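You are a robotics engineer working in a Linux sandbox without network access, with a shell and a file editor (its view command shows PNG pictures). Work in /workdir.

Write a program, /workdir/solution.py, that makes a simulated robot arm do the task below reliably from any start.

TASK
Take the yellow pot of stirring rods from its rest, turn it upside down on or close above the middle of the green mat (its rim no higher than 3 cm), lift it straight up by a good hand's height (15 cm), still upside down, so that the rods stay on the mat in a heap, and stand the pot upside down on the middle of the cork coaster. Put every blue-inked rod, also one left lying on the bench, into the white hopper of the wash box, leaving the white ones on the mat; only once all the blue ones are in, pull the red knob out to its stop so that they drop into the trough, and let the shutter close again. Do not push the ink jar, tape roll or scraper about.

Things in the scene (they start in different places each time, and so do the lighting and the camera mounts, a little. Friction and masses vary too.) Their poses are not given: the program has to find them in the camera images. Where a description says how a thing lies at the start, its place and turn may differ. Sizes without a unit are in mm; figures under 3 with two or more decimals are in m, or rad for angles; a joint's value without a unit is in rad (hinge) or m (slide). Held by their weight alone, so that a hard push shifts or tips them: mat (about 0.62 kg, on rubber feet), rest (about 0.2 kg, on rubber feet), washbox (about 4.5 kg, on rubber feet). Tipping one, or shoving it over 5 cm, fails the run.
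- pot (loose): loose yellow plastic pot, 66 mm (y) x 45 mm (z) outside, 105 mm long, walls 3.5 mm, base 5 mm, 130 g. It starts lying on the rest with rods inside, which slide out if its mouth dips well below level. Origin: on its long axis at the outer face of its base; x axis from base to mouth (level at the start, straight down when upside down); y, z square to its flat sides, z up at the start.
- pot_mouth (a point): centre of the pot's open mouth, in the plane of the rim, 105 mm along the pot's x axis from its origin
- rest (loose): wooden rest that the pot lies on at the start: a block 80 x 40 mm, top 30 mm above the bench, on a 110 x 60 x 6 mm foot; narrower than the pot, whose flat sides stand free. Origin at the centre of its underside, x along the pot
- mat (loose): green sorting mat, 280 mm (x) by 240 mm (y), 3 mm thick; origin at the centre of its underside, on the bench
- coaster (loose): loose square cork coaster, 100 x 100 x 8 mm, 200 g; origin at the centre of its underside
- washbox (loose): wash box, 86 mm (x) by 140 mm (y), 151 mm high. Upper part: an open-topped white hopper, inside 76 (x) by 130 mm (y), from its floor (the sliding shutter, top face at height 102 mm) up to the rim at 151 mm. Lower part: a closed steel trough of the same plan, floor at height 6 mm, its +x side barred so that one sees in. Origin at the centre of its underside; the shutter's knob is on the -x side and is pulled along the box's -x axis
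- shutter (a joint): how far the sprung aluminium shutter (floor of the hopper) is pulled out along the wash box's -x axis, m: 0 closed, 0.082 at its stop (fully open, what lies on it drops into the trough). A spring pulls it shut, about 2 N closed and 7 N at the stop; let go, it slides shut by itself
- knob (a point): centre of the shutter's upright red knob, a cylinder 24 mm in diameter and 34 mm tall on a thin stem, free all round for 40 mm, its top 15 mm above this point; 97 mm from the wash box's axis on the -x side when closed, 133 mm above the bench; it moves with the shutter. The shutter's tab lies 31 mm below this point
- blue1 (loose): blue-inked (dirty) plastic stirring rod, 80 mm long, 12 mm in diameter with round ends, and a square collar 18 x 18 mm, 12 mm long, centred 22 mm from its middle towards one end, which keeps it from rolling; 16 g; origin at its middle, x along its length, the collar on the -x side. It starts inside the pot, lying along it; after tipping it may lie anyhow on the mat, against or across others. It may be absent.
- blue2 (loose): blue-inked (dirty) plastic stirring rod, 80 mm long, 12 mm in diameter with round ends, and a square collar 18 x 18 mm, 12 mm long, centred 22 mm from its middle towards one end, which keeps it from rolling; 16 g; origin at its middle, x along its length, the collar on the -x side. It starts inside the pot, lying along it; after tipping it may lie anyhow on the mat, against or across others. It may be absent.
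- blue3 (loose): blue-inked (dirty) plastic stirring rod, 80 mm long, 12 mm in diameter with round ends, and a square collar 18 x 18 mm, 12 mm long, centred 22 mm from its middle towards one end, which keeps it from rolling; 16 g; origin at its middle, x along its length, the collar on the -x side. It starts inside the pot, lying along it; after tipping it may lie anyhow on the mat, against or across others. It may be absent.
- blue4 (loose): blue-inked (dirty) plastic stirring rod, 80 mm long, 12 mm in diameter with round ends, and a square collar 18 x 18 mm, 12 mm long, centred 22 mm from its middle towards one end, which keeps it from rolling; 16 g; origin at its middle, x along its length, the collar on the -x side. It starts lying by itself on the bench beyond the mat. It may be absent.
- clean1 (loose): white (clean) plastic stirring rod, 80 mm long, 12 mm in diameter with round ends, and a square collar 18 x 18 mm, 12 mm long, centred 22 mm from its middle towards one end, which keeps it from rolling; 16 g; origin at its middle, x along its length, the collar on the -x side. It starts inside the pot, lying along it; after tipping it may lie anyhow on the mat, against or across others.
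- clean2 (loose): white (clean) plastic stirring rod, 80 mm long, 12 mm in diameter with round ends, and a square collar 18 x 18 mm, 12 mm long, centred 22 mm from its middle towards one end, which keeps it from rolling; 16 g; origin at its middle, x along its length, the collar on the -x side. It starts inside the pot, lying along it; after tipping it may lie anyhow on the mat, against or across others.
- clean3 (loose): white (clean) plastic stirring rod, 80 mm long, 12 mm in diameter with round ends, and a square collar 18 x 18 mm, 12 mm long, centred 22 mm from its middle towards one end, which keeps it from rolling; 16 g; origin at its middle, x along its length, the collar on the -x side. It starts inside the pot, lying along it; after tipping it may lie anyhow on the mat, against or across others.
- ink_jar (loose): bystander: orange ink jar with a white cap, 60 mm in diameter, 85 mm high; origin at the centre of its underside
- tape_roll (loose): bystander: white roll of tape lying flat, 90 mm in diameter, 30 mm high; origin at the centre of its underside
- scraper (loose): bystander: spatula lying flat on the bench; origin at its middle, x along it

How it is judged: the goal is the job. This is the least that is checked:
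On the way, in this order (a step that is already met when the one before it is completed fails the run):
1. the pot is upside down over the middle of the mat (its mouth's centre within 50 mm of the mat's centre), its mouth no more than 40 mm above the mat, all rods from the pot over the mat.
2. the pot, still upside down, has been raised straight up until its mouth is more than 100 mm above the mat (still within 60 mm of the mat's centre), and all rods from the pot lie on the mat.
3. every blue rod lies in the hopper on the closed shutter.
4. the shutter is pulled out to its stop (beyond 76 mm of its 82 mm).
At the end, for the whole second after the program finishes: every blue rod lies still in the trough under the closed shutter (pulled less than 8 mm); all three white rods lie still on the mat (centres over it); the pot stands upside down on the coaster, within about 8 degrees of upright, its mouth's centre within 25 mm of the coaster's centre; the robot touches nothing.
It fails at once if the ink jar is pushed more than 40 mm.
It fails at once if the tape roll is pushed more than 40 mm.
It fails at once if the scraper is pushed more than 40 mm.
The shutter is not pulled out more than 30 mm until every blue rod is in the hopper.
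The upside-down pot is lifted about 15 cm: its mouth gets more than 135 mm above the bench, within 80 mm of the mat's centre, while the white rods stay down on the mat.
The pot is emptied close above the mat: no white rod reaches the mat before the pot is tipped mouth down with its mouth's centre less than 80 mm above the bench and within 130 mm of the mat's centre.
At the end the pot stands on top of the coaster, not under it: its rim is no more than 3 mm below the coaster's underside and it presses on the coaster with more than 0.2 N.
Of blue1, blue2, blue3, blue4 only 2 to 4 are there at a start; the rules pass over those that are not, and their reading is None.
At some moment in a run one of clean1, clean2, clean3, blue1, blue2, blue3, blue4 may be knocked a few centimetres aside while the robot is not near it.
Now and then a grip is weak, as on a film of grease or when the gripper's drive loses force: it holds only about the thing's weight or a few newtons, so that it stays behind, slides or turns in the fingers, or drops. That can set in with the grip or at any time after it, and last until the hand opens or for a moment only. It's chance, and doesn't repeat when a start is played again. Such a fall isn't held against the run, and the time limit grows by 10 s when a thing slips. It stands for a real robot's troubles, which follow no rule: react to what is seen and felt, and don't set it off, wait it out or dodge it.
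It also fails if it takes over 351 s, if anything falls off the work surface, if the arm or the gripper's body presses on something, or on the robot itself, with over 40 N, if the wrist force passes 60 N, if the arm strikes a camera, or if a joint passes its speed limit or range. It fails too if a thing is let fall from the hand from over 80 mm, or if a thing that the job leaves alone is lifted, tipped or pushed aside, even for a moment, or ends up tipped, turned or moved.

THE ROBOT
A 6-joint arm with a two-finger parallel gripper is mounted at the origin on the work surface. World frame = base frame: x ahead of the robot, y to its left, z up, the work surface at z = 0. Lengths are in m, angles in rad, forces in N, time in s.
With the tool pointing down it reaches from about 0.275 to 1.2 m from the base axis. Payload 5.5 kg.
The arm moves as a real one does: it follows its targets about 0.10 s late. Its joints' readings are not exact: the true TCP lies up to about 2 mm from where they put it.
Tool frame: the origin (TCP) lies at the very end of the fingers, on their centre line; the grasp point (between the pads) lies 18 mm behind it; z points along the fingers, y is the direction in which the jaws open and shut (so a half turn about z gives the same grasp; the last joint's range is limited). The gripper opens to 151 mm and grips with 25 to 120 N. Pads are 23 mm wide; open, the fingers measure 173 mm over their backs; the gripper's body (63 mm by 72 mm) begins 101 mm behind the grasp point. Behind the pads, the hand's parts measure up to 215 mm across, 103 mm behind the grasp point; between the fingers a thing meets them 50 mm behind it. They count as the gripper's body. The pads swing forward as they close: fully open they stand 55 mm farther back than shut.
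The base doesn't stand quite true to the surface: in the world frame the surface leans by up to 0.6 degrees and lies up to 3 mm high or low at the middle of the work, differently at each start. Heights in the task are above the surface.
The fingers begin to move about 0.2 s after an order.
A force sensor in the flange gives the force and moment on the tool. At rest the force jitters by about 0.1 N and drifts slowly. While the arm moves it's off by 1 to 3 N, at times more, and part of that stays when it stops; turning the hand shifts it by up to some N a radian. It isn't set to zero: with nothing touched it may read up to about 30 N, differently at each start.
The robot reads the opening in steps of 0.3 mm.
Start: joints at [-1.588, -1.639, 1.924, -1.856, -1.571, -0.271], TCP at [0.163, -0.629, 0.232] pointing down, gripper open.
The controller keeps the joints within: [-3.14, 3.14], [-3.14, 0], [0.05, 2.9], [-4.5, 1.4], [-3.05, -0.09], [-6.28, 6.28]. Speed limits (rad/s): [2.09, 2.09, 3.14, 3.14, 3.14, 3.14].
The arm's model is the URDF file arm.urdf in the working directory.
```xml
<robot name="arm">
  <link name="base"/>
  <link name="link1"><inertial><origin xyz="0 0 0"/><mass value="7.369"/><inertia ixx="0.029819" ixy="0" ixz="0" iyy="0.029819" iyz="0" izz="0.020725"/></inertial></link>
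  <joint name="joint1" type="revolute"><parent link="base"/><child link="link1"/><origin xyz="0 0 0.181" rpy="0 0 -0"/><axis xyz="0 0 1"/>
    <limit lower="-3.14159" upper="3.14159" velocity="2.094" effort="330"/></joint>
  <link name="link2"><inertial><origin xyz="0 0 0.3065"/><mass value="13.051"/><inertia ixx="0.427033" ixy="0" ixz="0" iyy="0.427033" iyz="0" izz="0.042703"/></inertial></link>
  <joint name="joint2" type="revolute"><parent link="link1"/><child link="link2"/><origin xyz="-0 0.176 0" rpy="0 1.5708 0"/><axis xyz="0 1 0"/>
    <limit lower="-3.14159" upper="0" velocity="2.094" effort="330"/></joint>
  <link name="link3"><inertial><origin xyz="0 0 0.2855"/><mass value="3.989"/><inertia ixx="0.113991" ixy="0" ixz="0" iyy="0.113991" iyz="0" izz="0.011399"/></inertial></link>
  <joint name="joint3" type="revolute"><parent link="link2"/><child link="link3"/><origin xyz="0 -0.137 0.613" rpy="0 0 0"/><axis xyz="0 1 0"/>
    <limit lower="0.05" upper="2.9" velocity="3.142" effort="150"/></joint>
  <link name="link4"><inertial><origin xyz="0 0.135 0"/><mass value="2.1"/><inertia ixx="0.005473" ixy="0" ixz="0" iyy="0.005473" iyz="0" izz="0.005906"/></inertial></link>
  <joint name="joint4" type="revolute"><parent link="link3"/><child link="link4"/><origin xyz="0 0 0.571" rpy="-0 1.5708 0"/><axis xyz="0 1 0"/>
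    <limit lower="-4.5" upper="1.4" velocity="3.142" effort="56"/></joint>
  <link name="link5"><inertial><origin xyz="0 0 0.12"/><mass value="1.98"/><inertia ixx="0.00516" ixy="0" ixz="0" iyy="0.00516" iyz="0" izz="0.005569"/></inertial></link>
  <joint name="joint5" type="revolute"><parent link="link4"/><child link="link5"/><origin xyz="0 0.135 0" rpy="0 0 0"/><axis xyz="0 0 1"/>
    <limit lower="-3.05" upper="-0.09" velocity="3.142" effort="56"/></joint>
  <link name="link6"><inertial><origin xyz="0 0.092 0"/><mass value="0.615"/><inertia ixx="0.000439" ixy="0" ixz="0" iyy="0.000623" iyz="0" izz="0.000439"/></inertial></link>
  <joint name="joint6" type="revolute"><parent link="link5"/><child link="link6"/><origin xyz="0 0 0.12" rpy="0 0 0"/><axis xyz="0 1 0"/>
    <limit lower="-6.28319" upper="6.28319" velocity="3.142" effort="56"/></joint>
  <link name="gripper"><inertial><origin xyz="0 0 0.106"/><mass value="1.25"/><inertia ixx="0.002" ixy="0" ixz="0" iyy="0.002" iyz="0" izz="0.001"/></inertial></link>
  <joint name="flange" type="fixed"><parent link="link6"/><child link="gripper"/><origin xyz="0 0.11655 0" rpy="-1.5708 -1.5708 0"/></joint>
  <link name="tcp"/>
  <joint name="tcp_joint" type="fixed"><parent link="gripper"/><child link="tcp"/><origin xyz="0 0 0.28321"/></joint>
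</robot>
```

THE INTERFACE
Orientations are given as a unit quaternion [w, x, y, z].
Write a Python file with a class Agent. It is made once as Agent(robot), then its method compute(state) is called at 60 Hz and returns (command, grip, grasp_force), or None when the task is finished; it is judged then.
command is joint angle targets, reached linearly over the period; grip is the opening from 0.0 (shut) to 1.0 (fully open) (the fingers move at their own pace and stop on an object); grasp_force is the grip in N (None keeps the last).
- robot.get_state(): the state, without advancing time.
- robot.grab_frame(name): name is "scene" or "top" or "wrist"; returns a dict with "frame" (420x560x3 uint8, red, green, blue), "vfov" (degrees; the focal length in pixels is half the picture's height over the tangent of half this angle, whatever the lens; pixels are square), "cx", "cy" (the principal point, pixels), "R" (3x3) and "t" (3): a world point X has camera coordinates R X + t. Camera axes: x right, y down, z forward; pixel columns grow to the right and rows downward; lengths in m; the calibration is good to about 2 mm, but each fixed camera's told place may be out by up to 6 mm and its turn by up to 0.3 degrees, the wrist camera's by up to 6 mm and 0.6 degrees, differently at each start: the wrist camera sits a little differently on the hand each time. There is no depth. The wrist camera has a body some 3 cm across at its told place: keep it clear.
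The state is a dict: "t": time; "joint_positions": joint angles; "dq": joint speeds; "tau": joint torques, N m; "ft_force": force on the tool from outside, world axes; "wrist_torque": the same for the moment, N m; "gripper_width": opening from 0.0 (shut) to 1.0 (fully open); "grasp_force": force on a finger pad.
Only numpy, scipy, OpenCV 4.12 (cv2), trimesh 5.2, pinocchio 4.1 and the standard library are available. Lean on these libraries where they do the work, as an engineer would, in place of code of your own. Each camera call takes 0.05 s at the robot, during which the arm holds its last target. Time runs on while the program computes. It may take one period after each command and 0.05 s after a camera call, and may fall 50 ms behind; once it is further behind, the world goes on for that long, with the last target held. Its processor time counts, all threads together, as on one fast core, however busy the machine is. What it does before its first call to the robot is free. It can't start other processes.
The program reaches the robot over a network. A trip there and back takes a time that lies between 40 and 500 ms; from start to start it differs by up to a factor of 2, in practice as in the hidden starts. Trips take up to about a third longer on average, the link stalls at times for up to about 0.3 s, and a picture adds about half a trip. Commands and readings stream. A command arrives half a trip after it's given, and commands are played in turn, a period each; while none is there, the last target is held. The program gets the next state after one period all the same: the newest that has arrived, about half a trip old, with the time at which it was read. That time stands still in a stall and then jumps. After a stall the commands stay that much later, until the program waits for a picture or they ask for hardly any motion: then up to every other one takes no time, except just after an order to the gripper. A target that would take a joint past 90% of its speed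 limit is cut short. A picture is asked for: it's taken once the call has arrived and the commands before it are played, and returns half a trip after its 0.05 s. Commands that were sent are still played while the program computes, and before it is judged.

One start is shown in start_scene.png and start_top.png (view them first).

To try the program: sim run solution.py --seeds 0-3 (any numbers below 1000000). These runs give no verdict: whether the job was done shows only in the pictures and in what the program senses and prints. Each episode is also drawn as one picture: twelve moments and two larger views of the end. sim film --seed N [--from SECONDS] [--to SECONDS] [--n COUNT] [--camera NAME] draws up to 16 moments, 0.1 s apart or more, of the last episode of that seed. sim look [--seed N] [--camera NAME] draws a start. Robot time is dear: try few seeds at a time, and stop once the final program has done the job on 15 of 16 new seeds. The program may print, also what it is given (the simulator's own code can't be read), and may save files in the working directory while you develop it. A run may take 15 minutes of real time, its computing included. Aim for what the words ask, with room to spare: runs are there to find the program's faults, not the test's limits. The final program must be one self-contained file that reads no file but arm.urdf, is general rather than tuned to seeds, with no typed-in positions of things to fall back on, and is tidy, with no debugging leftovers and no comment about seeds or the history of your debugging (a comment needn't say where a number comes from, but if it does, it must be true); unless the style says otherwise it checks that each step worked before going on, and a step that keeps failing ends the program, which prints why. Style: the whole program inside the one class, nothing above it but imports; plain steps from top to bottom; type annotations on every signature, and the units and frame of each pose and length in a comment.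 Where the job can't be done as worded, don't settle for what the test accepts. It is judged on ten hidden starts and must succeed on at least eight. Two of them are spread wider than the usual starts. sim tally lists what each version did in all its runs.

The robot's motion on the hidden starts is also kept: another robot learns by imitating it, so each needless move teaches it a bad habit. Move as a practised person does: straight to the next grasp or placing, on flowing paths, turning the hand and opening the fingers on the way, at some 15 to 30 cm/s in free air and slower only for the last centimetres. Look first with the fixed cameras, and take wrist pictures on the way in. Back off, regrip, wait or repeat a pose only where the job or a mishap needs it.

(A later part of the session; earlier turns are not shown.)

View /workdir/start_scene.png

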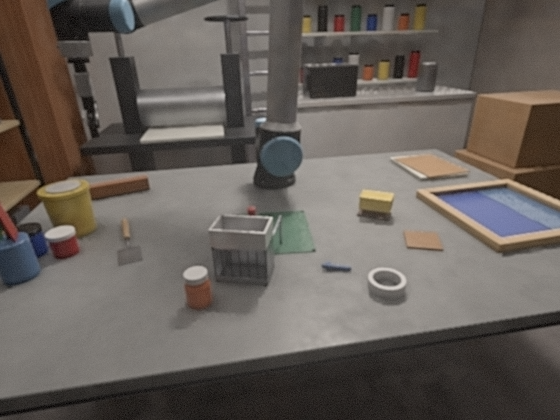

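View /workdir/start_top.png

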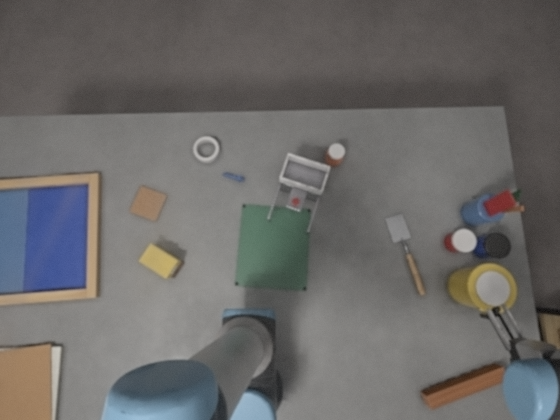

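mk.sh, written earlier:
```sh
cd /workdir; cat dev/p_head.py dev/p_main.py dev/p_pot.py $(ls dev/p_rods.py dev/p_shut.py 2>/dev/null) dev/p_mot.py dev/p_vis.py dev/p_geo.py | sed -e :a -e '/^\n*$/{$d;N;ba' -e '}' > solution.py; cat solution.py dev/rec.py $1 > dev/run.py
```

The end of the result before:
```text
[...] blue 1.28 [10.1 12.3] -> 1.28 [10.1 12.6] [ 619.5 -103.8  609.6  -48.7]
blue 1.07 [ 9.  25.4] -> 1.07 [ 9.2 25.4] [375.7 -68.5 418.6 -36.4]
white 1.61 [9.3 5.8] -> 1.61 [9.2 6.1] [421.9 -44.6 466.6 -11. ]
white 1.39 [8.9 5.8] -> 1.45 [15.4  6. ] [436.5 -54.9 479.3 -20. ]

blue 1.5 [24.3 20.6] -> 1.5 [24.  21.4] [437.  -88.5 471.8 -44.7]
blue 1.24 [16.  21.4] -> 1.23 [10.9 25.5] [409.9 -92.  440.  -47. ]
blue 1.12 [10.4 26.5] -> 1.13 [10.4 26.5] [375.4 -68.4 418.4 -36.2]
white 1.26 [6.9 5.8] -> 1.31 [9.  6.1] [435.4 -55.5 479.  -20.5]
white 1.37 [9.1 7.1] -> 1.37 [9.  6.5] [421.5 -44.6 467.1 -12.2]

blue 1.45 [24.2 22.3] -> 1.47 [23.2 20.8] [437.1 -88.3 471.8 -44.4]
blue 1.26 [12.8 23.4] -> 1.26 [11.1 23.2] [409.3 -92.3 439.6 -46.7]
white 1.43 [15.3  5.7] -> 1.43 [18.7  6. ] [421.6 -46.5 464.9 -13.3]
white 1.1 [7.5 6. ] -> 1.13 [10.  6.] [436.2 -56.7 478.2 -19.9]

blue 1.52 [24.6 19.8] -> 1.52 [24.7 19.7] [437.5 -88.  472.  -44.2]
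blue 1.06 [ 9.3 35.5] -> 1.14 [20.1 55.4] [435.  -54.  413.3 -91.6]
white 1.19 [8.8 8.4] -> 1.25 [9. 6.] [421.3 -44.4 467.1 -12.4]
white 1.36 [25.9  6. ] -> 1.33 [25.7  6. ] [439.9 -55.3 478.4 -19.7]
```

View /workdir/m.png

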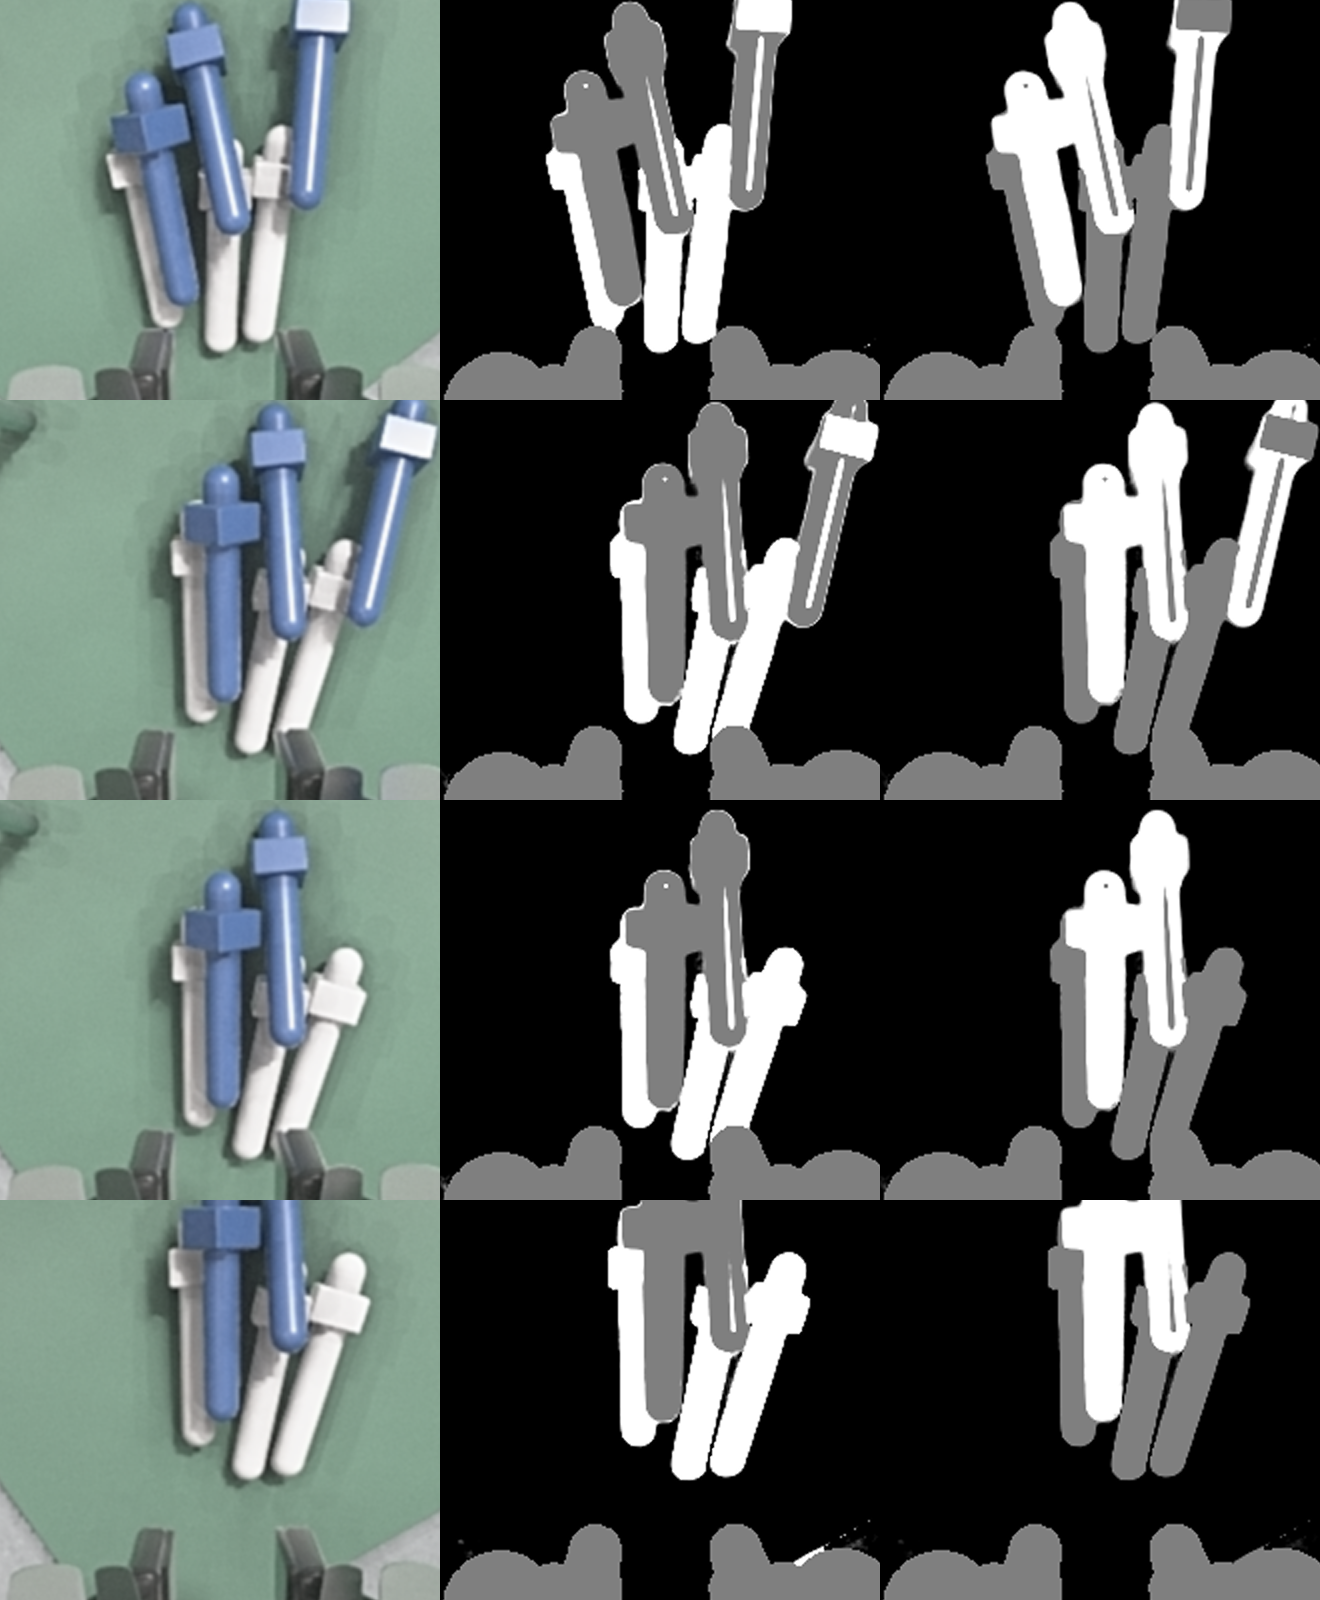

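```bash
cd /workdir; cat > dev/t6.py <<'E'
from t3 import *
S,F=load('data/r_1799219833_17b7.pkl'); I=[i for i,f in enumerate(F) if f['tag']=='inspect']
g=I[-2:]; vs=[V(F[i]) for i in g]; p=F[g[1]]['p']; c=p[:3]-.04*a.heading(p[3]); c[2]=a.floor_height(c)
e=a.rod_colours(vs[1])['white']; G=a.rod_guesses(vs[1],e,c,c[2]+.012); vs[1].layers=np.dstack([vs[1].rgb,e])
print(len(G)); sc=a.rod_match(vs[1],G); d=a.distance_to_things(G.mean(1))
for k in range(0,min(len(G),40),2): print((G[k].mean(0)*1e3).round(),np.degrees(a.yaw_of(G[k,1]-G[k,0])).round(),sc[k:k+2].round(2),d[k].round(3))
for fn in ('data/r_1799219833_17b7.pkl',):
    ims=[f['frame'] for f in F if f['tag'] in('drop_in_hopper','work_shutter','stand_pot_on_coaster','measure_mat') or f['name']=='top']
sheet(ims,3)
E
python dev/t6.py;  python dev/fl.py data/r_1799219833_17b7.pkl 65.5 71 6
```

View /workdir/m.png

```text
160
[460. -38.  19.] 42.0 [1.25 1.12] 0.114
[443. -28.  19.] 36.0 [1.18 0.85] 0.126
[285.  -4.  19.] 78.0 [0.61 0.34] 0.233
[ 582. -185.   19.] 0.0 [0.88 0.78] 0.003
[ 506. -181.   19.] 174.0 [0.88 0.9 ] 0.015
[ 618. -186.   19.] 174.0 [0.65 0.16] -0.016
[455. -27.  19.] 18.0 [0.85 1.  ] 0.125
[285.  -3.  19.] 84.0 [0.5  0.39] 0.233
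[ 538. -183.   19.] 0.0 [0.68 0.71] 0.015
[ 516. -181.   19.] 0.0 [0.7  0.79] 0.015
[469. -65.  19.] 54.0 [0.55 0.62] 0.087
[502.  33.  19.] 174.0 [0.39 0.51] 0.07
[526.  30.  19.] 174.0 [0.6 0.5] 0.047
[516.  31.  19.] 174.0 [0.34 0.27] 0.056
[520.  31.  19.] 174.0 [0.38 0.27] 0.052
[522.  31.  19.] 174.0 [0.41 0.31] 0.051
[518.  31.  19.] 174.0 [0.34 0.29] 0.054
[524.  31.  19.] 174.0 [0.47 0.4 ] 0.049
[514.  32.  19.] 174.0 [0.3 0.3] 0.058
[512.  32.  19.] 174.0 [0.29 0.35] 0.06
65.58 [ 526.5 -226.8  130.8] [87.  0.] | [ 529.  -227.5  158.4] -0.0 [-19.8  -0.1  -5.9] 42.0 0.0 ['move', 'command']
65.69 [ 526.5 -226.8  124.8] [87.  0.] | [ 526.7 -226.9  145.8] -0.0 [-19.1   0.1  -5.4] 42.0 0.0 ['move', 'command']
65.79 [ 526.5 -226.8  123.4] [87.  0.] | [ 526.5 -226.8  134.7] -0.0 [-18.3   0.1  -5.8] 42.0 0.0 ['move', 'command']
65.89 [ 526.5 -226.8  123.4] [87.  0.] | [ 526.3 -226.7  126.7] 0.0 [-19.1   0.2  -6.5] 42.0 0.0 ['work_shutter', 'close_fingers']
65.99 [ 526.5 -226.8  123.4] [87.  0.] | [ 526.3 -226.7  123.7] 0.0 [-19.2  -0.1  -5.6] 42.0 0.0 ['work_shutter', 'close_fingers']
66.08 [ 526.5 -226.8  123.4] [87.  0.] | [ 526.4 -226.8  123.3] 0.0 [-18.6  -0.   -5.2] 42.0 0.0 ['work_shutter', 'close_fingers']
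66.19 [ 526.5 -226.8  123.4] [87.  0.] | [ 526.5 -226.8  123.4] 0.0 [-18.8  -0.3  -5.4] 36.9 0.0 ['work_shutter', 'close_fingers']
66.29 [ 526.5 -226.8  123.4] [87.  0.] | [ 526.8 -226.9  123.6] -0.0 [-16.    3.1   5.8] 21.6 39.6 ['work_shutter', 'close_fingers']
66.39 [ 526.5 -226.8  123.4] [87.  0.] | [ 527.  -226.9  123.8] -0.0 [-16.5   1.8  -1. ] 21.6 40.2 ['move', 'command']
66.49 [ 525.7 -226.8  123.4] [87.  0.] | [ 527.  -226.9  123.8] -0.0 [-16.6   1.9  -0.8] 21.6 40.1 ['move', 'command']
66.59 [ 521.1 -226.6  123.4] [87.  0.] | [ 527.  -227.   123.8] -0.0 [-16.2   1.8  -1.2] 21.6 40.1 ['move', 'command']
66.69 [ 511.4 -226.1  123.4] [87.  0.] | [ 526.  -226.9  123.8] -0.0 [-15.2   2.1  -1.2] 21.6 40.1 ['move', 'command']
66.79 [ 499.5 -225.5  123.4] [87.  0.] | [ 521.3 -226.6  123.8] -0.0 [-14.2   2.7  -2.1] 21.6 40.1 ['move', 'command']
66.89 [ 487.5 -224.9  123.4] [87.  0.] | [ 512.  -226.1  123.8] 0.0 [-13.8   2.3  -2.5] 21.6 40.1 ['move', 'command']
66.99 [ 475.6 -224.2  123.4] [87.  0.] | [ 500.5 -225.5  123.8] 0.0 [-13.7   2.5  -1.8] 21.6 40.1 ['move', 'command']
67.08 [ 463.8 -223.7  123.4] [87.  0.] | [ 489.6 -224.9  123.9] 0.0 [-11.9   2.2  -1.4] 21.6 40.1 ['move', 'command']
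67.19 [ 454.8 -223.2  123.4] [87.  0.] | [ 476.6 -224.3  123.9] -0.0 [-12.3   2.5  -2. ] 21.6 40.1 ['move', 'command']
67.29 [ 451.  -223.   123.4] [87.  0.] | [ 465.1 -223.7  123.9] -0.0 [-12.    3.9  -2.6] 21.6 40.1 ['move', 'command']
67.39 [ 450.6 -223.   123.4] [87.  0.] | [ 456.4 -223.3  124. ] -0.0 [-12.1   2.8  -2.5] 21.6 40.1 ['move', 'command']
67.49 [ 449.8 -222.9  123.4] [87.  0.] | [ 452.4 -223.1  123.9] -0.0 [-12.1   3.2  -2.4] 21.6 40.1 ['creep', 'command']
67.59 [ 449.1 -222.9  123.4] [87.  0.] | [ 451.3 -223.1  124. ] -0.0 [-11.5   2.6  -2. ] 21.6 40.1 ['creep', 'command']
67.69 [ 448.3 -222.9  123.4] [87.  0.] | [ 450.6 -223.   123.9] -0.0 [-11.4   2.9  -1.7] 21.6 40.1 ['creep', 'command']
67.79 [ 447.5 -222.8  123.4] [87.  0.] | [ 449.8 -223.   123.9] -0.0 [-11.2   2.9  -1.9] 21.6 40.1 ['creep', 'command']
67.89 [ 446.8 -222.8  123.4] [87.  0.] | [ 449.1 -223.   123.9] -0.0 [-11.2   2.8  -2.2] 21.6 40.1 ['creep', 'command']
67.99 [ 446.  -222.8  123.4] [87.  0.] | [ 448.4 -222.9  123.9] -0.0 [-10.8   2.7  -2.1] 21.6 40.1 ['creep', 'command']
68.09 [ 445.2 -222.7  123.4] [87.  0.] | [ 447.6 -222.9  123.9] -0.0 [-11.2   2.9  -2.3] 21.6 40.1 ['creep', 'command']
68.19 [ 444.5 -222.7  123.4] [87.  0.] | [ 446.9 -222.8  123.9] -0.0 [-11.3   2.6  -2.5] 21.6 40.1 ['creep', 'command']
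68.29 [ 443.7 -222.6  123.4] [87.  0.] | [ 446.1 -222.8  123.9] -0.0 [-11.1   2.7  -2.1] 21.6 40.1 ['creep', 'command']
68.39 [ 443.6 -222.6  123.4] [87.  0.] | [ 445.3 -222.8  123.9] -0.0 [-8.8  2.  -4.5] 21.6 39.9 ['work_shutter', 'wait']
68.48 [ 443.6 -222.6  123.4] [87.  0.] | [ 445.  -222.7  123.9] 0.0 [ -3.    0.4 -10. ] 21.6 40.2 ['work_shutter', 'wait']
68.59 [ 443.6 -222.6  123.4] [87.  0.] | [ 444.8 -222.7  123.9] -0.0 [-3.6  0.3 -9.5] 21.6 40.3 ['work_shutter', 'wait']
68.69 [ 443.6 -222.6  123.4] [87.  0.] | [ 444.8 -222.7  123.9] 0.0 [-3.5  0.3 -9.4] 21.6 40.3 ['work_shutter', 'wait']
68.79 [ 443.7 -222.6  123.4] [87.  0.] | [ 444.8 -222.7  123.9] 0.0 [-3.5  0.4 -9.2] 21.6 40.3 ['move', 'command']
68.89 [ 446.  -222.7  123.4] [87.  0.] | [ 444.8 -222.7  123.9] 0.0 [-3.9  0.4 -9.2] 21.6 40.2 ['move', 'command']
68.99 [ 453.3 -223.1  123.4] [87.  0.] | [ 445.2 -222.7  123.9] -0.0 [-11.9   2.1  -1.4] 21.6 41.0 ['move', 'command']
69.09 [ 464.6 -223.7  123.4] [87.  0.] | [ 448.1 -222.9  123.9] -0.0 [-13.4   2.5  -1.3] 21.6 41.1 ['move', 'command']
69.19 [ 476.6 -224.3  123.4] [87.  0.] | [ 455.9 -223.3  123.9] -0.0 [-14.    1.5  -0.8] 21.6 41.2 ['move', 'command']
69.29 [ 488.5 -224.9  123.4] [87.  0.] | [ 466.5 -223.9  124. ] -0.0 [-14.7   2.8  -0.3] 21.6 41.3 ['move', 'command']
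69.39 [ 500.5 -225.5  123.4] [87.  0.] | [ 477.9 -224.4  123.9] -0.0 [-14.3   3.3  -0.4] 21.6 41.3 ['move', 'command']
69.49 [ 512.3 -226.1  123.4] [87.  0.] | [ 489.8 -225.   123.9] -0.0 [-15.3   2.8  -0.2] 21.6 41.3 ['move', 'command']
69.59 [ 521.7 -226.6  123.4] [87.  0.] | [ 501.7 -225.6  123.9] -0.0 [-15.9   1.5  -0.8] 21.6 41.3 ['move', 'command']
69.69 [ 525.9 -226.8  123.4] [87.  0.] | [ 513.2 -226.2  123.8] -0.0 [-16.1   1.4  -0.9] 21.6 41.3 ['move', 'command']
69.79 [ 526.5 -226.8  123.4] [87.  0.] | [ 522.  -226.7  123.8] -0.0 [-15.9   1.9  -0.6] 21.6 41.2 ['move', 'command']
69.88 [ 526.5 -226.8  123.4] [87.  0.] | [ 525.9 -226.9  123.8] -0.0 [-16.4   2.4  -0.4] 21.6 41.3 ['work_shutter', 'open_fingers']
69.98 [ 526.5 -226.8  123.4] [87.  0.] | [ 526.9 -226.9  123.8] -0.0 [-16.6   1.8  -0.3] 21.6 41.3 ['work_shutter', 'open_fingers']
70.09 [ 526.5 -226.8  123.4] [87.  0.] | [ 527.  -226.9  123.8] -0.0 [-16.9   2.2  -0.4] 21.6 41.3 ['work_shutter', 'open_fingers']
70.19 [ 526.5 -226.8  123.4] [87.  0.] | [ 526.5 -226.8  123.4] -0.0 [-19.   -0.2  -5.7] 33.3 0.0 ['move', 'command']
70.29 [ 526.5 -226.8  124.1] [87.  0.] | [ 526.5 -226.8  123.4] -0.0 [-19.   -0.1  -5.8] 42.0 0.0 ['move', 'command']
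70.39 [ 526.5 -226.8  130.4] [87.  0.] | [ 526.5 -226.8  123.4] 0.0 [-18.6  -0.4  -5.9] 42.0 0.0 ['move', 'command']
70.42 [ 526.5 -226.6  145.3] [87.  0.] | [ 526.5 -226.8  123.5] 0.0 [-18.8  -0.3  -6.1] 42.0 0.0 ['move', 'command']
70.42 [ 526.7 -223.1  163.2] [87.  0.] | [ 526.5 -226.8  123.5] 0.0 [-18.8  -0.3  -6.1] 42.0 0.0 ['move', 'command']
70.69 [ 527.2 -212.7  178. ] [87.  0.] | [ 526.6 -226.9  128.8] -0.0 [-18.6  -0.5  -5.8] 42.0 0.0 ['move', 'command']
70.79 [ 527.9 -198.8  189.4] [87.  0.] | [ 526.  -226.4  133.9] 0.0 [-19.4  -0.4  -7.2] 42.0 0.0 ['move', 'command']
70.89 [ 528.4 -189.6  196.3] [87.  0.] | [ 526.3 -225.7  149.3] 0.0 [-19.2  -1.1  -6.1] 42.0 0.0 ['move', 'command']
70.98 [ 528.5 -187.   198.3] [87.  0.] | [ 526.9 -221.4  165.1] -0.0 [-18.2  -1.8  -4.5] 42.0 0.0 ['move', 'command']
```

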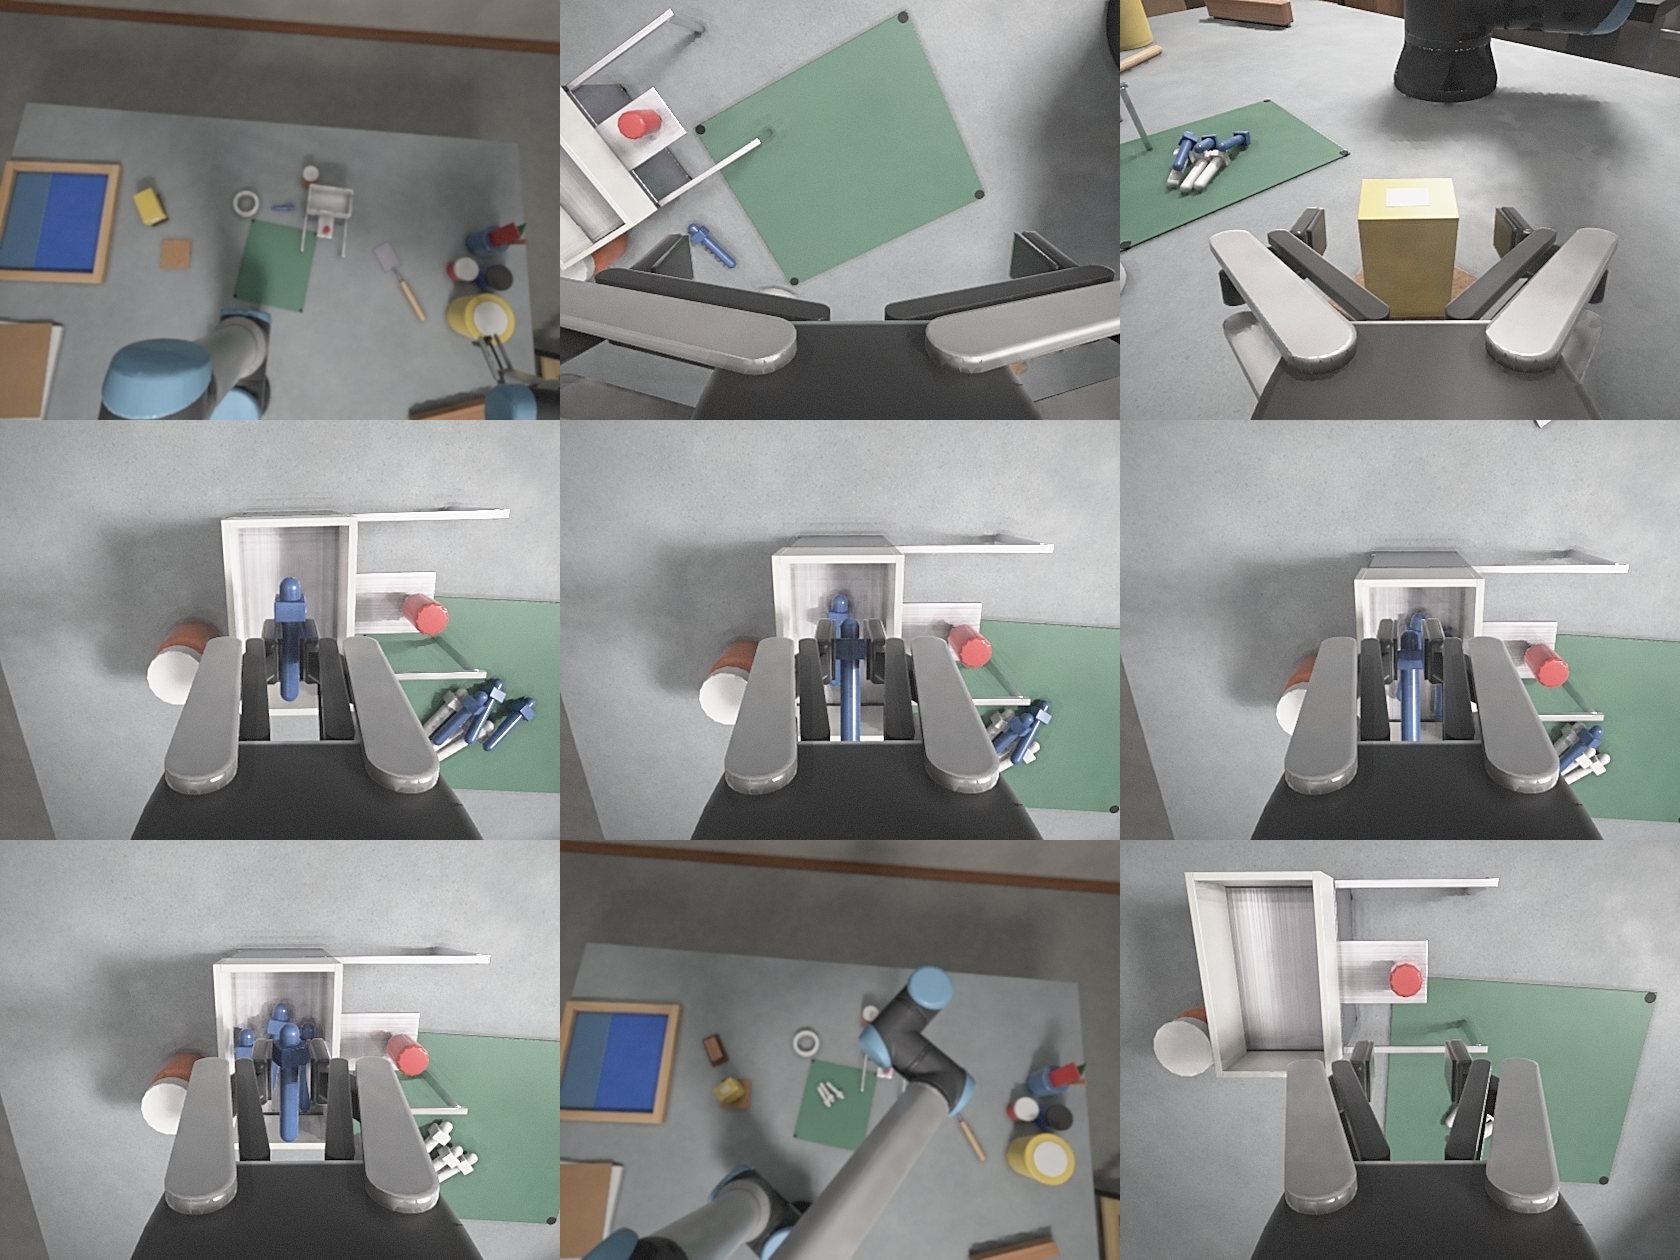

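```bash
cd /workdir; python - <<'E'
import sys; sys.path.insert(0,'dev')
from ed import *
H='p_head.py';T='p_mot.py';S='p_rodsee.py';R='p_rods.py';M='p_main.py';V='p_vis.py';U='p_shut.py'
sub(H,'    TAB =','    KNOB =','''    WASH_BOX = (HOPPER,
                np.array([[-0.118, -0.032, 0.095], [-0.043, 0.032, 0.104]]),  # the shutter's tab
                np.array([[-0.109, -0.012, 0.104], [-0.085, 0.012, 0.148]]),  # the knob
                np.array([[-0.168, 0.06, 0.092], [-0.043, 0.072, 0.106]]),  # two rails
                np.array([[-0.168, -0.072, 0.092], [-0.043, -0.06, 0.106]]),
                np.array([[-0.168, 0.06, 0.0], [-0.15, 0.072, 0.1]]),  # their legs
                np.array([[-0.168, -0.072, 0.0], [-0.15, -0.06, 0.1]]))
    BYSTANDERS = (("jar", 0.03, 0.085), ("tape", 0.045, 0.03))  # name, radius and height in m
''')
rep(T,'''        boxes += [("box", part) for part in (self.HOPPER, self.TAB, self.RAIL, self.OTHER_RAIL)]''','''        boxes += [("box", part) for part in self.WASH_BOX]''')
rep(T,'''in (("jar", 0.03, 0.085), ("tape", 0.045, 0.03)):''','in self.BYSTANDERS:')
rep(T,"if self.held_width and not lost and self.opening() < 0.7 * self.held_width:","if not lost and self.has_slipped():")
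rep(T,"    def wait(",'''    def has_slipped(self) -> bool:
        """Whether the fingers have closed in on the place of the thing they carried."""
        if self.held_width is None:
            return False
        return self.opening() < (0.005 if self.held_width < 0.03 else self.held_width - 0.007)

    def wait(''')
rep(T,'''force: float) -> Step:
        """Grip with some force (N) and return the opening (m) once the fingers have stopped."""
        self.grip, self.force = 0.0, force''','''force: float, down_to: float = 0.0) -> Step:
        """Grip with some force (N), closing at most `down_to` (m); give the opening reached (m)."""
        self.grip, self.force = down_to, force''')
rep(V,"    def paint(",'''    def silhouette(self, view: SimpleNamespace, solids: Sequence[np.ndarray]) -> np.ndarray:
        """A mask of the pixels covered by convex solids, each given by its world points (m)."""
        mask = np.zeros_like(view.hidden)
        for points in solids:
            cv2.fillConvexPoly(mask, cv2.convexHull(np.int32(self.project(view, points))), 1)
        return mask

    def paint(''')
rep(S,"        # A white rod is less","        blueness = cv2.morphologyEx(blueness, cv2.MORPH_CLOSE, np.ones((5, 5)))  # fills highlights\n        # A white rod is less")
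sub(S,'    def find_rods','    def blue_patches','''    def find_rods(self, views: Sequence[SimpleNamespace], around: np.ndarray) -> list[SimpleNamespace]:
        """The rods near a place, from one or two wrist views between which they have not moved."""
        solids = [self.apply(self.places["box"], self.corners(part)) for part in self.WASH_BOX]
        solids += [self.apply(self.places[name], np.vstack([self.circle(radius, 0), self.circle(radius, height)]))
                   for name, radius, height in self.BYSTANDERS]
        found, colours = [], [self.rod_colours(view) for view in views]
        spent = [self.silhouette(view, solids) for view in views]  # pixels that are accounted for
        for colour, most, least in (("blue", 4, 0.5), ("white", 3, 0.35)):
            for view, evidence, mask in zip(views, colours, spent):
                view.layers = np.dstack([view.rgb, evidence[colour] * (1 - mask)])
            guesses = self.rod_guesses(views[-1], views[-1].layers[..., 3], around, around[2] + 0.012)
            for _ in range(most + 2):
                if not len(guesses) or sum(rod.colour == colour for rod in found) == most:
                    break
                scores = self.rod_match(views[-1], guesses)
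                if scores.max() < 0.2:
                    break
                middle = guesses[scores.argmax()].mean(0)
                rod, score = self.best_rod(views, guesses[np.argsort(-scores)[:4]], self.floor_height(middle),
                                           np.array([rod.ends for rod in found]))
                if score < least:
                    guesses = guesses[np.linalg.norm(guesses.mean(1) - middle, axis=1) > 0.02]
                    continue
                found.append(SimpleNamespace(colour=colour, ends=rod, floor=self.floor_height(rod).max(), score=score))
                centres, radii = self.rod_balls(rod)
                for view, mask in zip(views, spent):
                    self.paint(view, mask, centres, radii + 0.001)
                    view.layers[mask > 0, 3] = 0
        rest = cv2.erode(np.uint8(views[-1].layers[..., 3] > 0.5), np.ones((5, 5)))[::4, ::4]
        self.clutter = self.unproject(views[-1], 4 * np.argwhere(rest)[:, ::-1], 0.012)
        self.clutter = self.clutter[self.inside_mat(self.clutter) > 0.005]
        return found

''')
sub(S,"        box = np.zeros_like(view.hidden)","        sites = []",'''        box = self.silhouette(view, [self.apply(self.places["box"], self.corners(self.HOPPER))])
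''')
rep(M,"        self.rod_in_hand =","        self.clutter = np.zeros((0, 3))  # m, white spots on the mat that fit no rod\n        self.failed_grasps: list[np.ndarray] = []  # hand poses\n        self.rod_in_hand =")
rep(R,'''        centres = np.vstack([np.zeros((0, 3))] + [centres for centres, _ in balls])
        radii = np.concatenate([[]] + [radii for _, radii in balls])''','''        centres = np.vstack([self.clutter] + [centres for centres, _ in balls])
        radii = np.concatenate([np.full(len(self.clutter), 0.005)] + [radii for _, radii in balls])''')
rep(R,'''            grasps.append(SimpleNamespace(''','''            cost += 3 * sum(np.linalg.norm((pose[:3] - place)[:2]) < 0.006 for pose in self.failed_grasps)
            grasps.append(SimpleNamespace(''')
sub(R,"            except self.Slip:","        raise self.Failure(\"the blue",'''            except self.Slip:
                print(f"{self.state['t']:.1f} s: the {grasp.rod.colour} rod is not held; looking for it.")
                yield from self.open_fingers(grasp.opening)
                self.note_lost_rod(grasp, site.crowded)
''')
rep(R,"    @staticmethod\n    def is_among",'''    def note_lost_rod(self, grasp: SimpleNamespace, crowded: bool) -> None:
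        """Plan to look for a rod below where it was lost; over the hopper it may have fallen in."""
        middle = grasp.rod.ends.mean(0)
        self.failed_grasps.append(grasp.pose)
        self.empty_sites = []
        self.way_out = [(np.r_[self.pose[:2], max(self.pose[2], grasp.above + 0.015), self.pose[3:]], 0.15)]
        below = self.apply(np.linalg.inv(self.places["box"]), self.lost_at) * [1, 1, 0]
        self.in_hopper += int(self.box_distance(below, self.HOPPER) < 0.02)
        self.rod_sites.insert(0, self.site(self.lost_at + middle - grasp.pose[:3], self.pose[3], crowded))

    @staticmethod
    def is_among''')
sub(R,'    def inspect','    def grasps_on','''    def viewing_pose(self, place: np.ndarray, yaw: float, aside: float, height: float) -> np.ndarray:
        """A hand pose from which the wrist camera sees a place: `aside` of it, `height` or more (m) up."""
        pose = np.r_[place + 0.055 * self.heading(yaw) + aside * self.heading(yaw + np.pi / 2), yaw, 0.0]
        pose = self.shifted(pose, height)
        while self.clearance(pose, self.grip) < 0.018:
            pose = self.shifted(pose, 0.015)
        return pose

    def inspect(self, site: SimpleNamespace) -> Step:
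        """Come in over a site and give the rods there, seen from two places if they are crowded."""
        self.grip = 0.03
        yaw, place = self.nearest_angle(site.yaw, self.pose[3], np.pi), site.place
        side = 1 if (self.pose[:3] - place) @ self.heading(yaw + np.pi / 2) > 0 else -1
        beside, views = self.viewing_pose(place, yaw, side * 0.1, 0.11), []
        if site.crowded:
            yield from self.travel(beside)
            views.append((yield from self.glance()))
            pixels = np.argwhere(self.tint(views[0], self.BLUE)[::3, ::3] > 0.25)[:, ::-1] * 3
            blue = self.unproject(views[0], pixels, 0.015)[:, :2]
            blue = blue[np.linalg.norm(blue - place[:2], axis=1) < 0.1]
            along = np.median((blue - place[:2]) @ self.heading(yaw)[:2]) if len(blue) else 0.0
            place = place + along * self.heading(yaw)
        yield from self.travel(self.viewing_pose(place, yaw, 0.0, 0.07))
        views.append((yield from self.glance()))
        self.sight_mat_dots(views[-1])
        views[0].camera = views[0].told @ self.camera_error["wrist"]
        rods = self.find_rods(views, place)
        if not site.crowded and any(self.gap_between(rod, rods) < 0.025 for rod in rods if rod.colour == "blue"):
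            yield from self.travel(beside)
            rods = self.find_rods([(yield from self.glance()), *views], place)
        return rods

''')
rep(R,'''        width = yield from self.close_fingers(25.0)
        if not 0.009 < width < grasp.width + 0.006 or''','''        # Wide jaws swing forward as they close, so they must not close far on nothing.
        width = yield from self.close_fingers(25.0, 0.066 if grasp.width > 0.03 else 0.0)
        if not max(0.006, grasp.width - 0.012 - 0.005 * (grasp.width < 0.03)) < width < max(0.022, grasp.width + 0.005) or''')
rep(R,'''        rod = grasp.rod.ends + np.r_[0, 0, 0]
        self.rod_in_hand = self.apply(np.linalg.inv(self.hand_placement(self.pose)), rod)''','''        self.rod_in_hand = self.apply(np.linalg.inv(self.hand_placement(self.pose)), grasp.rod.ends)''')
sub(R,'    def measure_rod_in_hand','    def rod_pose','''    def measure_rod_in_hand(self, view: SimpleNamespace) -> None:
        """If the blue rod has swung down between the pads, count that as part of the load too."""
        pads = np.array([0.0, 0.0, self.load[np.abs(self.load[:, 0]).argmin(), 2]])
        swings = np.radians(np.arange(0, 91, 10)) * -np.sign(self.load[:, 0].mean())
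        rods = np.array([self.apply(self.placement(pads, [0, swing, 0]), self.rod_in_hand - pads)
                         for swing in swings])
        view.layers = np.dstack([view.rgb, self.rod_colours(view)["blue"]])
        scores = self.rod_match(view, self.apply(view.tool, rods)) - 0.25 * np.abs(swings)
        self.load = np.vstack([self.load, self.rod_balls(rods[scores.argmax()])[0]])

''')
rep(R,"        rod = self.apply(self.hand_placement(self.pose), self.rod_in_hand)\n        across","        across")
rep(U,'''                yield from self.creep(self.knob_pose(self.SHUTTER_TRAVEL + 0.003), 0.9, -outward, 3.0)
                yield from self.wait(0.4)
                at_stop = abs(self.opening() - width) < 0.004
''','''                at_stop = yield from self.creep(self.knob_pose(self.SHUTTER_TRAVEL + 0.008), 1.4, -outward, 2.5)
                yield from self.wait(0.4)
                at_stop = at_stop and abs(self.opening() - width) < 0.003
''')
rep(U,"abs(width - 0.024) < 0.004","abs(width - 0.023) < 0.005")
sub('rec.py',"        a=s.rod_in_hand;","    def measure_wash","        a=s.load[:,2].max(); _Base.measure_rod_in_hand(s,v); d=s.load[:,2].max()-a\n        if d>1e-4: s.say('  rod hangs lower',round(d*1e3))\n")
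rep('rec.py',"for x in r)); return r","for x in r),'clutter',len(s.clutter)); return r")
rep('t4.py',"c=p[:3]-.04*","c=p[:3]-.055*")
E
sh dev/mk.sh; python dev/t4.py data/r_1799219833_17b7.pkl 0 100 | cut -c1-60; mv data/r_* data/old; sim run dev/run.py --seeds 5-8
```

```text
21.2333 [array([411.,  -7., 351.]), array([416., -82., 301.]
   blue 1.47 [28.4 17.6] [438.2 -86.5 472.9 -43.9]
   blue 1.3 [ 9.1 28. ] [410.7 -92.2 441.  -49. ]
   blue 1.28 [10.2 13.1] [ 619.4 -103.8  609.3  -48.8]
   blue 1.07 [ 9.2 25.8] [375.9 -68.5 418.7 -36.4]
   white 1.58 [8.9 5.9] [421.8 -44.9 466.3 -11.1]
   white 0.4 [8.8 5.9] [558.5  31.  503.1  38.6]
   white 0.68 [23.7 12.7] [427.7 -45.3 477.4 -22.1]
29.1167 [array([ 480., -158.,  351.]), array([434., -98., 30
   blue 1.5 [24.4 20.9] [437.3 -88.4 471.9 -44.5]
   blue 1.33 [10.2 29.1] [410.9 -92.4 440.9 -49. ]
   blue 1.14 [ 9.2 24.4] [375.4 -68.3 418.3 -35.6]
   white 1.34 [8.8 5.8] [421.  -45.  466.1 -12.1]
   white 1.2 [9.6 5.9] [436.7 -56.2 478.9 -19.4]
   white 1.07 [8.7 5.5] [450.8 -84.6 485.6 -40.9]
37.2667 [array([ 475., -163.,  351.]), array([ 433., -100., 
   blue 1.46 [23.9 20.9] [437.2 -88.2 472.  -44.4]
   blue 1.28 [16.3 13.2] [412.  -91.3 440.1 -43. ]
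   white 0.96 [30.9  6.8] [436.3 -59.6 472.7 -24.5]
   white 1.31 [10.6  4.7] [420.8 -45.1 465.5 -11.9]
   white 1.05 [9.1 6. ] [450.3 -84.6 485.5 -41.2]
41.775 [array([ 406., -135.,  350.]), array([452., -77., 300
   blue 1.52 [24.5 20.3] [437.4 -88.2 471.9 -44.3]
   blue 1.3 [ 8.3 31.6] [412.3 -90.6 441.3 -48.6]
   white 1.25 [8.9 5.8] [421.1 -44.4 467.1 -12.5]
   white 1.22 [9.1 5.9] [436.5 -56.5 478.4 -19.5]
   white 0.89 [ 9.2 33.6] [481.2 -50.  450.  -89.5]
46.8167 [array([ 359., -200.,  351.]), array([ 395., -134., 
   blue 1.35 [ 9.1 21.2] [411.7 -90.8 442.5 -45.6]
   blue 0.57 [16.9  9.6] [438.1 -86.9 472.  -42.9]
   white 1.69 [9.9 5.9] [421.  -44.4 466.  -11.3]
   white 0.42 [29.7 30.2] [429.9 -71.5 467.  -29.5]
51.3583 [array([ 336., -203.,  350.]), array([ 379., -142., 
   blue 1.44 [ 9.9 21.6] [415.  -89.3 445.1 -43.6]
   blue 0.51 [11.5  7.9] [440.1 -83.3 474.5 -39.2]
   white 1.23 [9.3 5.9] [421.  -43.2 466.9 -11.3]
   white 0.7 [41.3 28.6] [430.2 -63.9 471.6 -28.4]
59.35 [array([ 480., -157.,  350.]), array([435., -96., 300.
   blue 1.41 [25.7 20.8] [439.  -89.2 472.9 -44.9]
   white 1.61 [9.9 5.9] [438.2 -54.6 480.3 -17.9]
   white 1.6 [9.6 5.9] [420.9 -44.3 466.6 -12.2]
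   white 0.46 [25.4  1.8] [287.9 -21.4 286.9  29.4]
seed 5: ran (42.78 s, 0.48 s of it while the program computed)
  peaks (forces smoothed over 0.04 s; joint_speed as a share of its limit): {'wrist_N': 36.39, 'joint_speed': 0.77}
  printed:
    data/r_1799220321_e68d.pkl
    9.5 inhand 19.7 [ 45.3  -0.  -35.6] yaw 47.0 bench [-0.29  0.24] 2.0 4
    13.5 inhand 20.1 [ 45.3   0.1 -36.7] yaw 47.0 bench [-0.29  0.24] 2.0 4
    16.3 creep hit, left [-0.   0.  -9.1  0.   0. ]
    20.5 rods 2 b1.3[13,6] w1.4[9,6] w1.8[10,6] w1.8[11,6] clutter 7
    20.5 pick blue cost 3.5 along -40 open 24 tip 2.7 margin 4.0 slide False
    22.7   width 8.6
    25.4 box shift [ 7.5 -1.3 -0. ] -0.3
    25.4   rod hangs lower 13
    28.5 rods 1 b1.3[9,6] clutter 0
    28.5 pick blue cost 3.5 along -41 open 24 tip 2.3 margin 4.0 slide False
    30.7   width 8.6
    32.7   rod hangs lower 13
    38.3 creep hit, left [-6.  2. -0. -0.  0.]
    41.2 box shift [-3.1  0.2  0.3] 0.1
    Done: the blue rods are in the trough and the pot stands on the coaster.
seed 6: ran (44.68 s, 0.62 s of it while the program computed)
  peaks (forces smoothed over 0.04 s; joint_speed as a share of its limit): {'wrist_N': 34.97, 'joint_speed': 0.77}
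  printed:
    data/r_1799220321_432e.pkl
    9.5 inhand 20.0 [ 46.1  -0.1 -34.9] yaw 41.0 bench [-0.7   0.03] 4.4 7
    13.3 inhand 19.7 [ 46.   -0.  -33.9] yaw 41.0 bench [-0.7   0.03] 4.4 7
    16.3 creep hit, left [ 0.  -0.  -8.9  0.   0. ]
    20.6 rods 2 b0.9[11,6] b1.1[10,6] w1.8[10,6] w1.8[9,6] w1.7[10,6] clutter 0
    20.6 pick blue cost 2.0 along -2 open 24 tip 2.3 margin 4.0 slide False
    23.1   width 9.4
    25.3 box shift [ 2.9 -2.1 -0.7] 0.0
    30.0 rods 2 b1.1[9,7] w1.8[11,6] w1.7[10,6] clutter 63
    30.0 pick blue cost 3.5 along -41 open 24 tip 2.3 margin 4.0 slide False
    32.0   width 8.6
    40.2 creep hit, left [-5.7  2.1  0.   0.   0. ]
    43.1 box shift [-1.  0. -1.] 0.1
    Done: the blue rods are in the trough and the pot stands on the coaster.
seed 7: ran (50.1 s, 0.87 s of it while the program computed)
  peaks (forces smoothed over 0.04 s; joint_speed as a share of its limit): {'wrist_N': 24.26, 'joint_speed': 0.75}
  printed:
    data/r_1799220322_1248.pkl
    9.3 inhand 19.7 [ 45.8  -0.2 -33.7] yaw 40.0 bench [-0.03  0.36] 1.6 5
    13.1 inhand 19.8 [ 45.7  -0.4 -33.7] yaw 40.0 bench [-0.03  0.36] 1.6 5
    15.9 creep hit, left [ 0.   0.  -8.9  0.   0. ]
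    19.8 rods 2 b1.5[28,8] b1.3[10,6] b1.2[10,6] w1.8[9,6] w1.7[11,6] w1.1[9,7] clutter 3
    19.8 pick blue cost 3.3 along -33 open 25 tip 2.0 margin 3.5 slide False
    22.0   width 16.0
    24.3 box shift [-0.8 -2.3 -0.3] -1.7
    28.6 rods 2 b1.5[26,9] b1.2[9,6] w1.8[10,8] w1.8[10,6] w0.4[7,7] clutter 43
    28.6 pick blue cost 3.4 along -30 open 34 tip 24.9 margin 4.0 slide False
    30.7   width 15.5
    36.9 rods 2 b1.2[10,6] w1.8[9,6] w1.6[10,7] w1.8[9,6] clutter 0
    36.9 pick blue cost 3.5 along -41 open 24 tip 2.3 margin 4.0 slide False
    38.9   width 8.6
    40.9   rod hangs lower 13
    45.8 creep hit, left [-6.4  1.3 -0.  -0.   0. ]
    48.6 box shift [-1.7  0.6 -0.2] -0.0
    Done: the blue rods are in the trough and the pot stands on the coaster.
seed 8: ran (49.06 s, 0.81 s of it while the program computed)
  peaks (forces smoothed over 0.04 s; joint_speed as a share of its limit): {'wrist_N': 39.55, 'joint_speed': 0.55}
  printed:
    data/r_1799220322_a038.pkl
    9.9 inhand 19.9 [ 44.9  -0.3 -37. ] yaw 29.0 bench [-0.38 -0.12] -0.9 6
    13.7 inhand 19.2 [ 45.1  -0.4 -35.5] yaw 29.0 bench [-0.38 -0.12] -0.9 6
    16.3 creep hit, left [ 0.   0.  -9.3  0.   0. ]
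    20.3 rods 2 b1.3[23,6] b1.3[13,6] w1.8[11,6] w1.7[11,6] w0.4[9,6] clutter 52
    20.3 pick blue cost 3.7 along -37 open 24 tip 24.4 margin 4.0 slide False
    22.5   width 8.1
    24.9 box shift [ 6.  -1.  -0.2] -0.0
    24.9   rod hangs lower 12
    29.5 rods 2 b1.3[13,9] w1.8[11,6] w1.7[11,6] w1.8[9,6] clutter 0
    34.7 rods 2 b1.1[10,6] w1.7[10,6] w1.7[9,6] w1.5[10,6] clutter 0
    34.7 pick blue cost 4.6 along -41 open 31 tip 2.3 margin 4.0 slide False
    36.8   width 8.6
    44.7 creep hit, left [-3.1  0.4 -0.  -0.   0. ]
    47.5 box shift [-3.   1.8 -0. ] -0.0
    Done: the blue rods are in the trough and the pot stands on the coaster.
seed 5 drawn, picture: /workdir/pics/film_16_5.png
seed 6 drawn, picture: /workdir/pics/film_16_6.png
seed 7 drawn, picture: /workdir/pics/film_16_7.png
seed 8 drawn, picture: /workdir/pics/film_16_8.png
4 run
```

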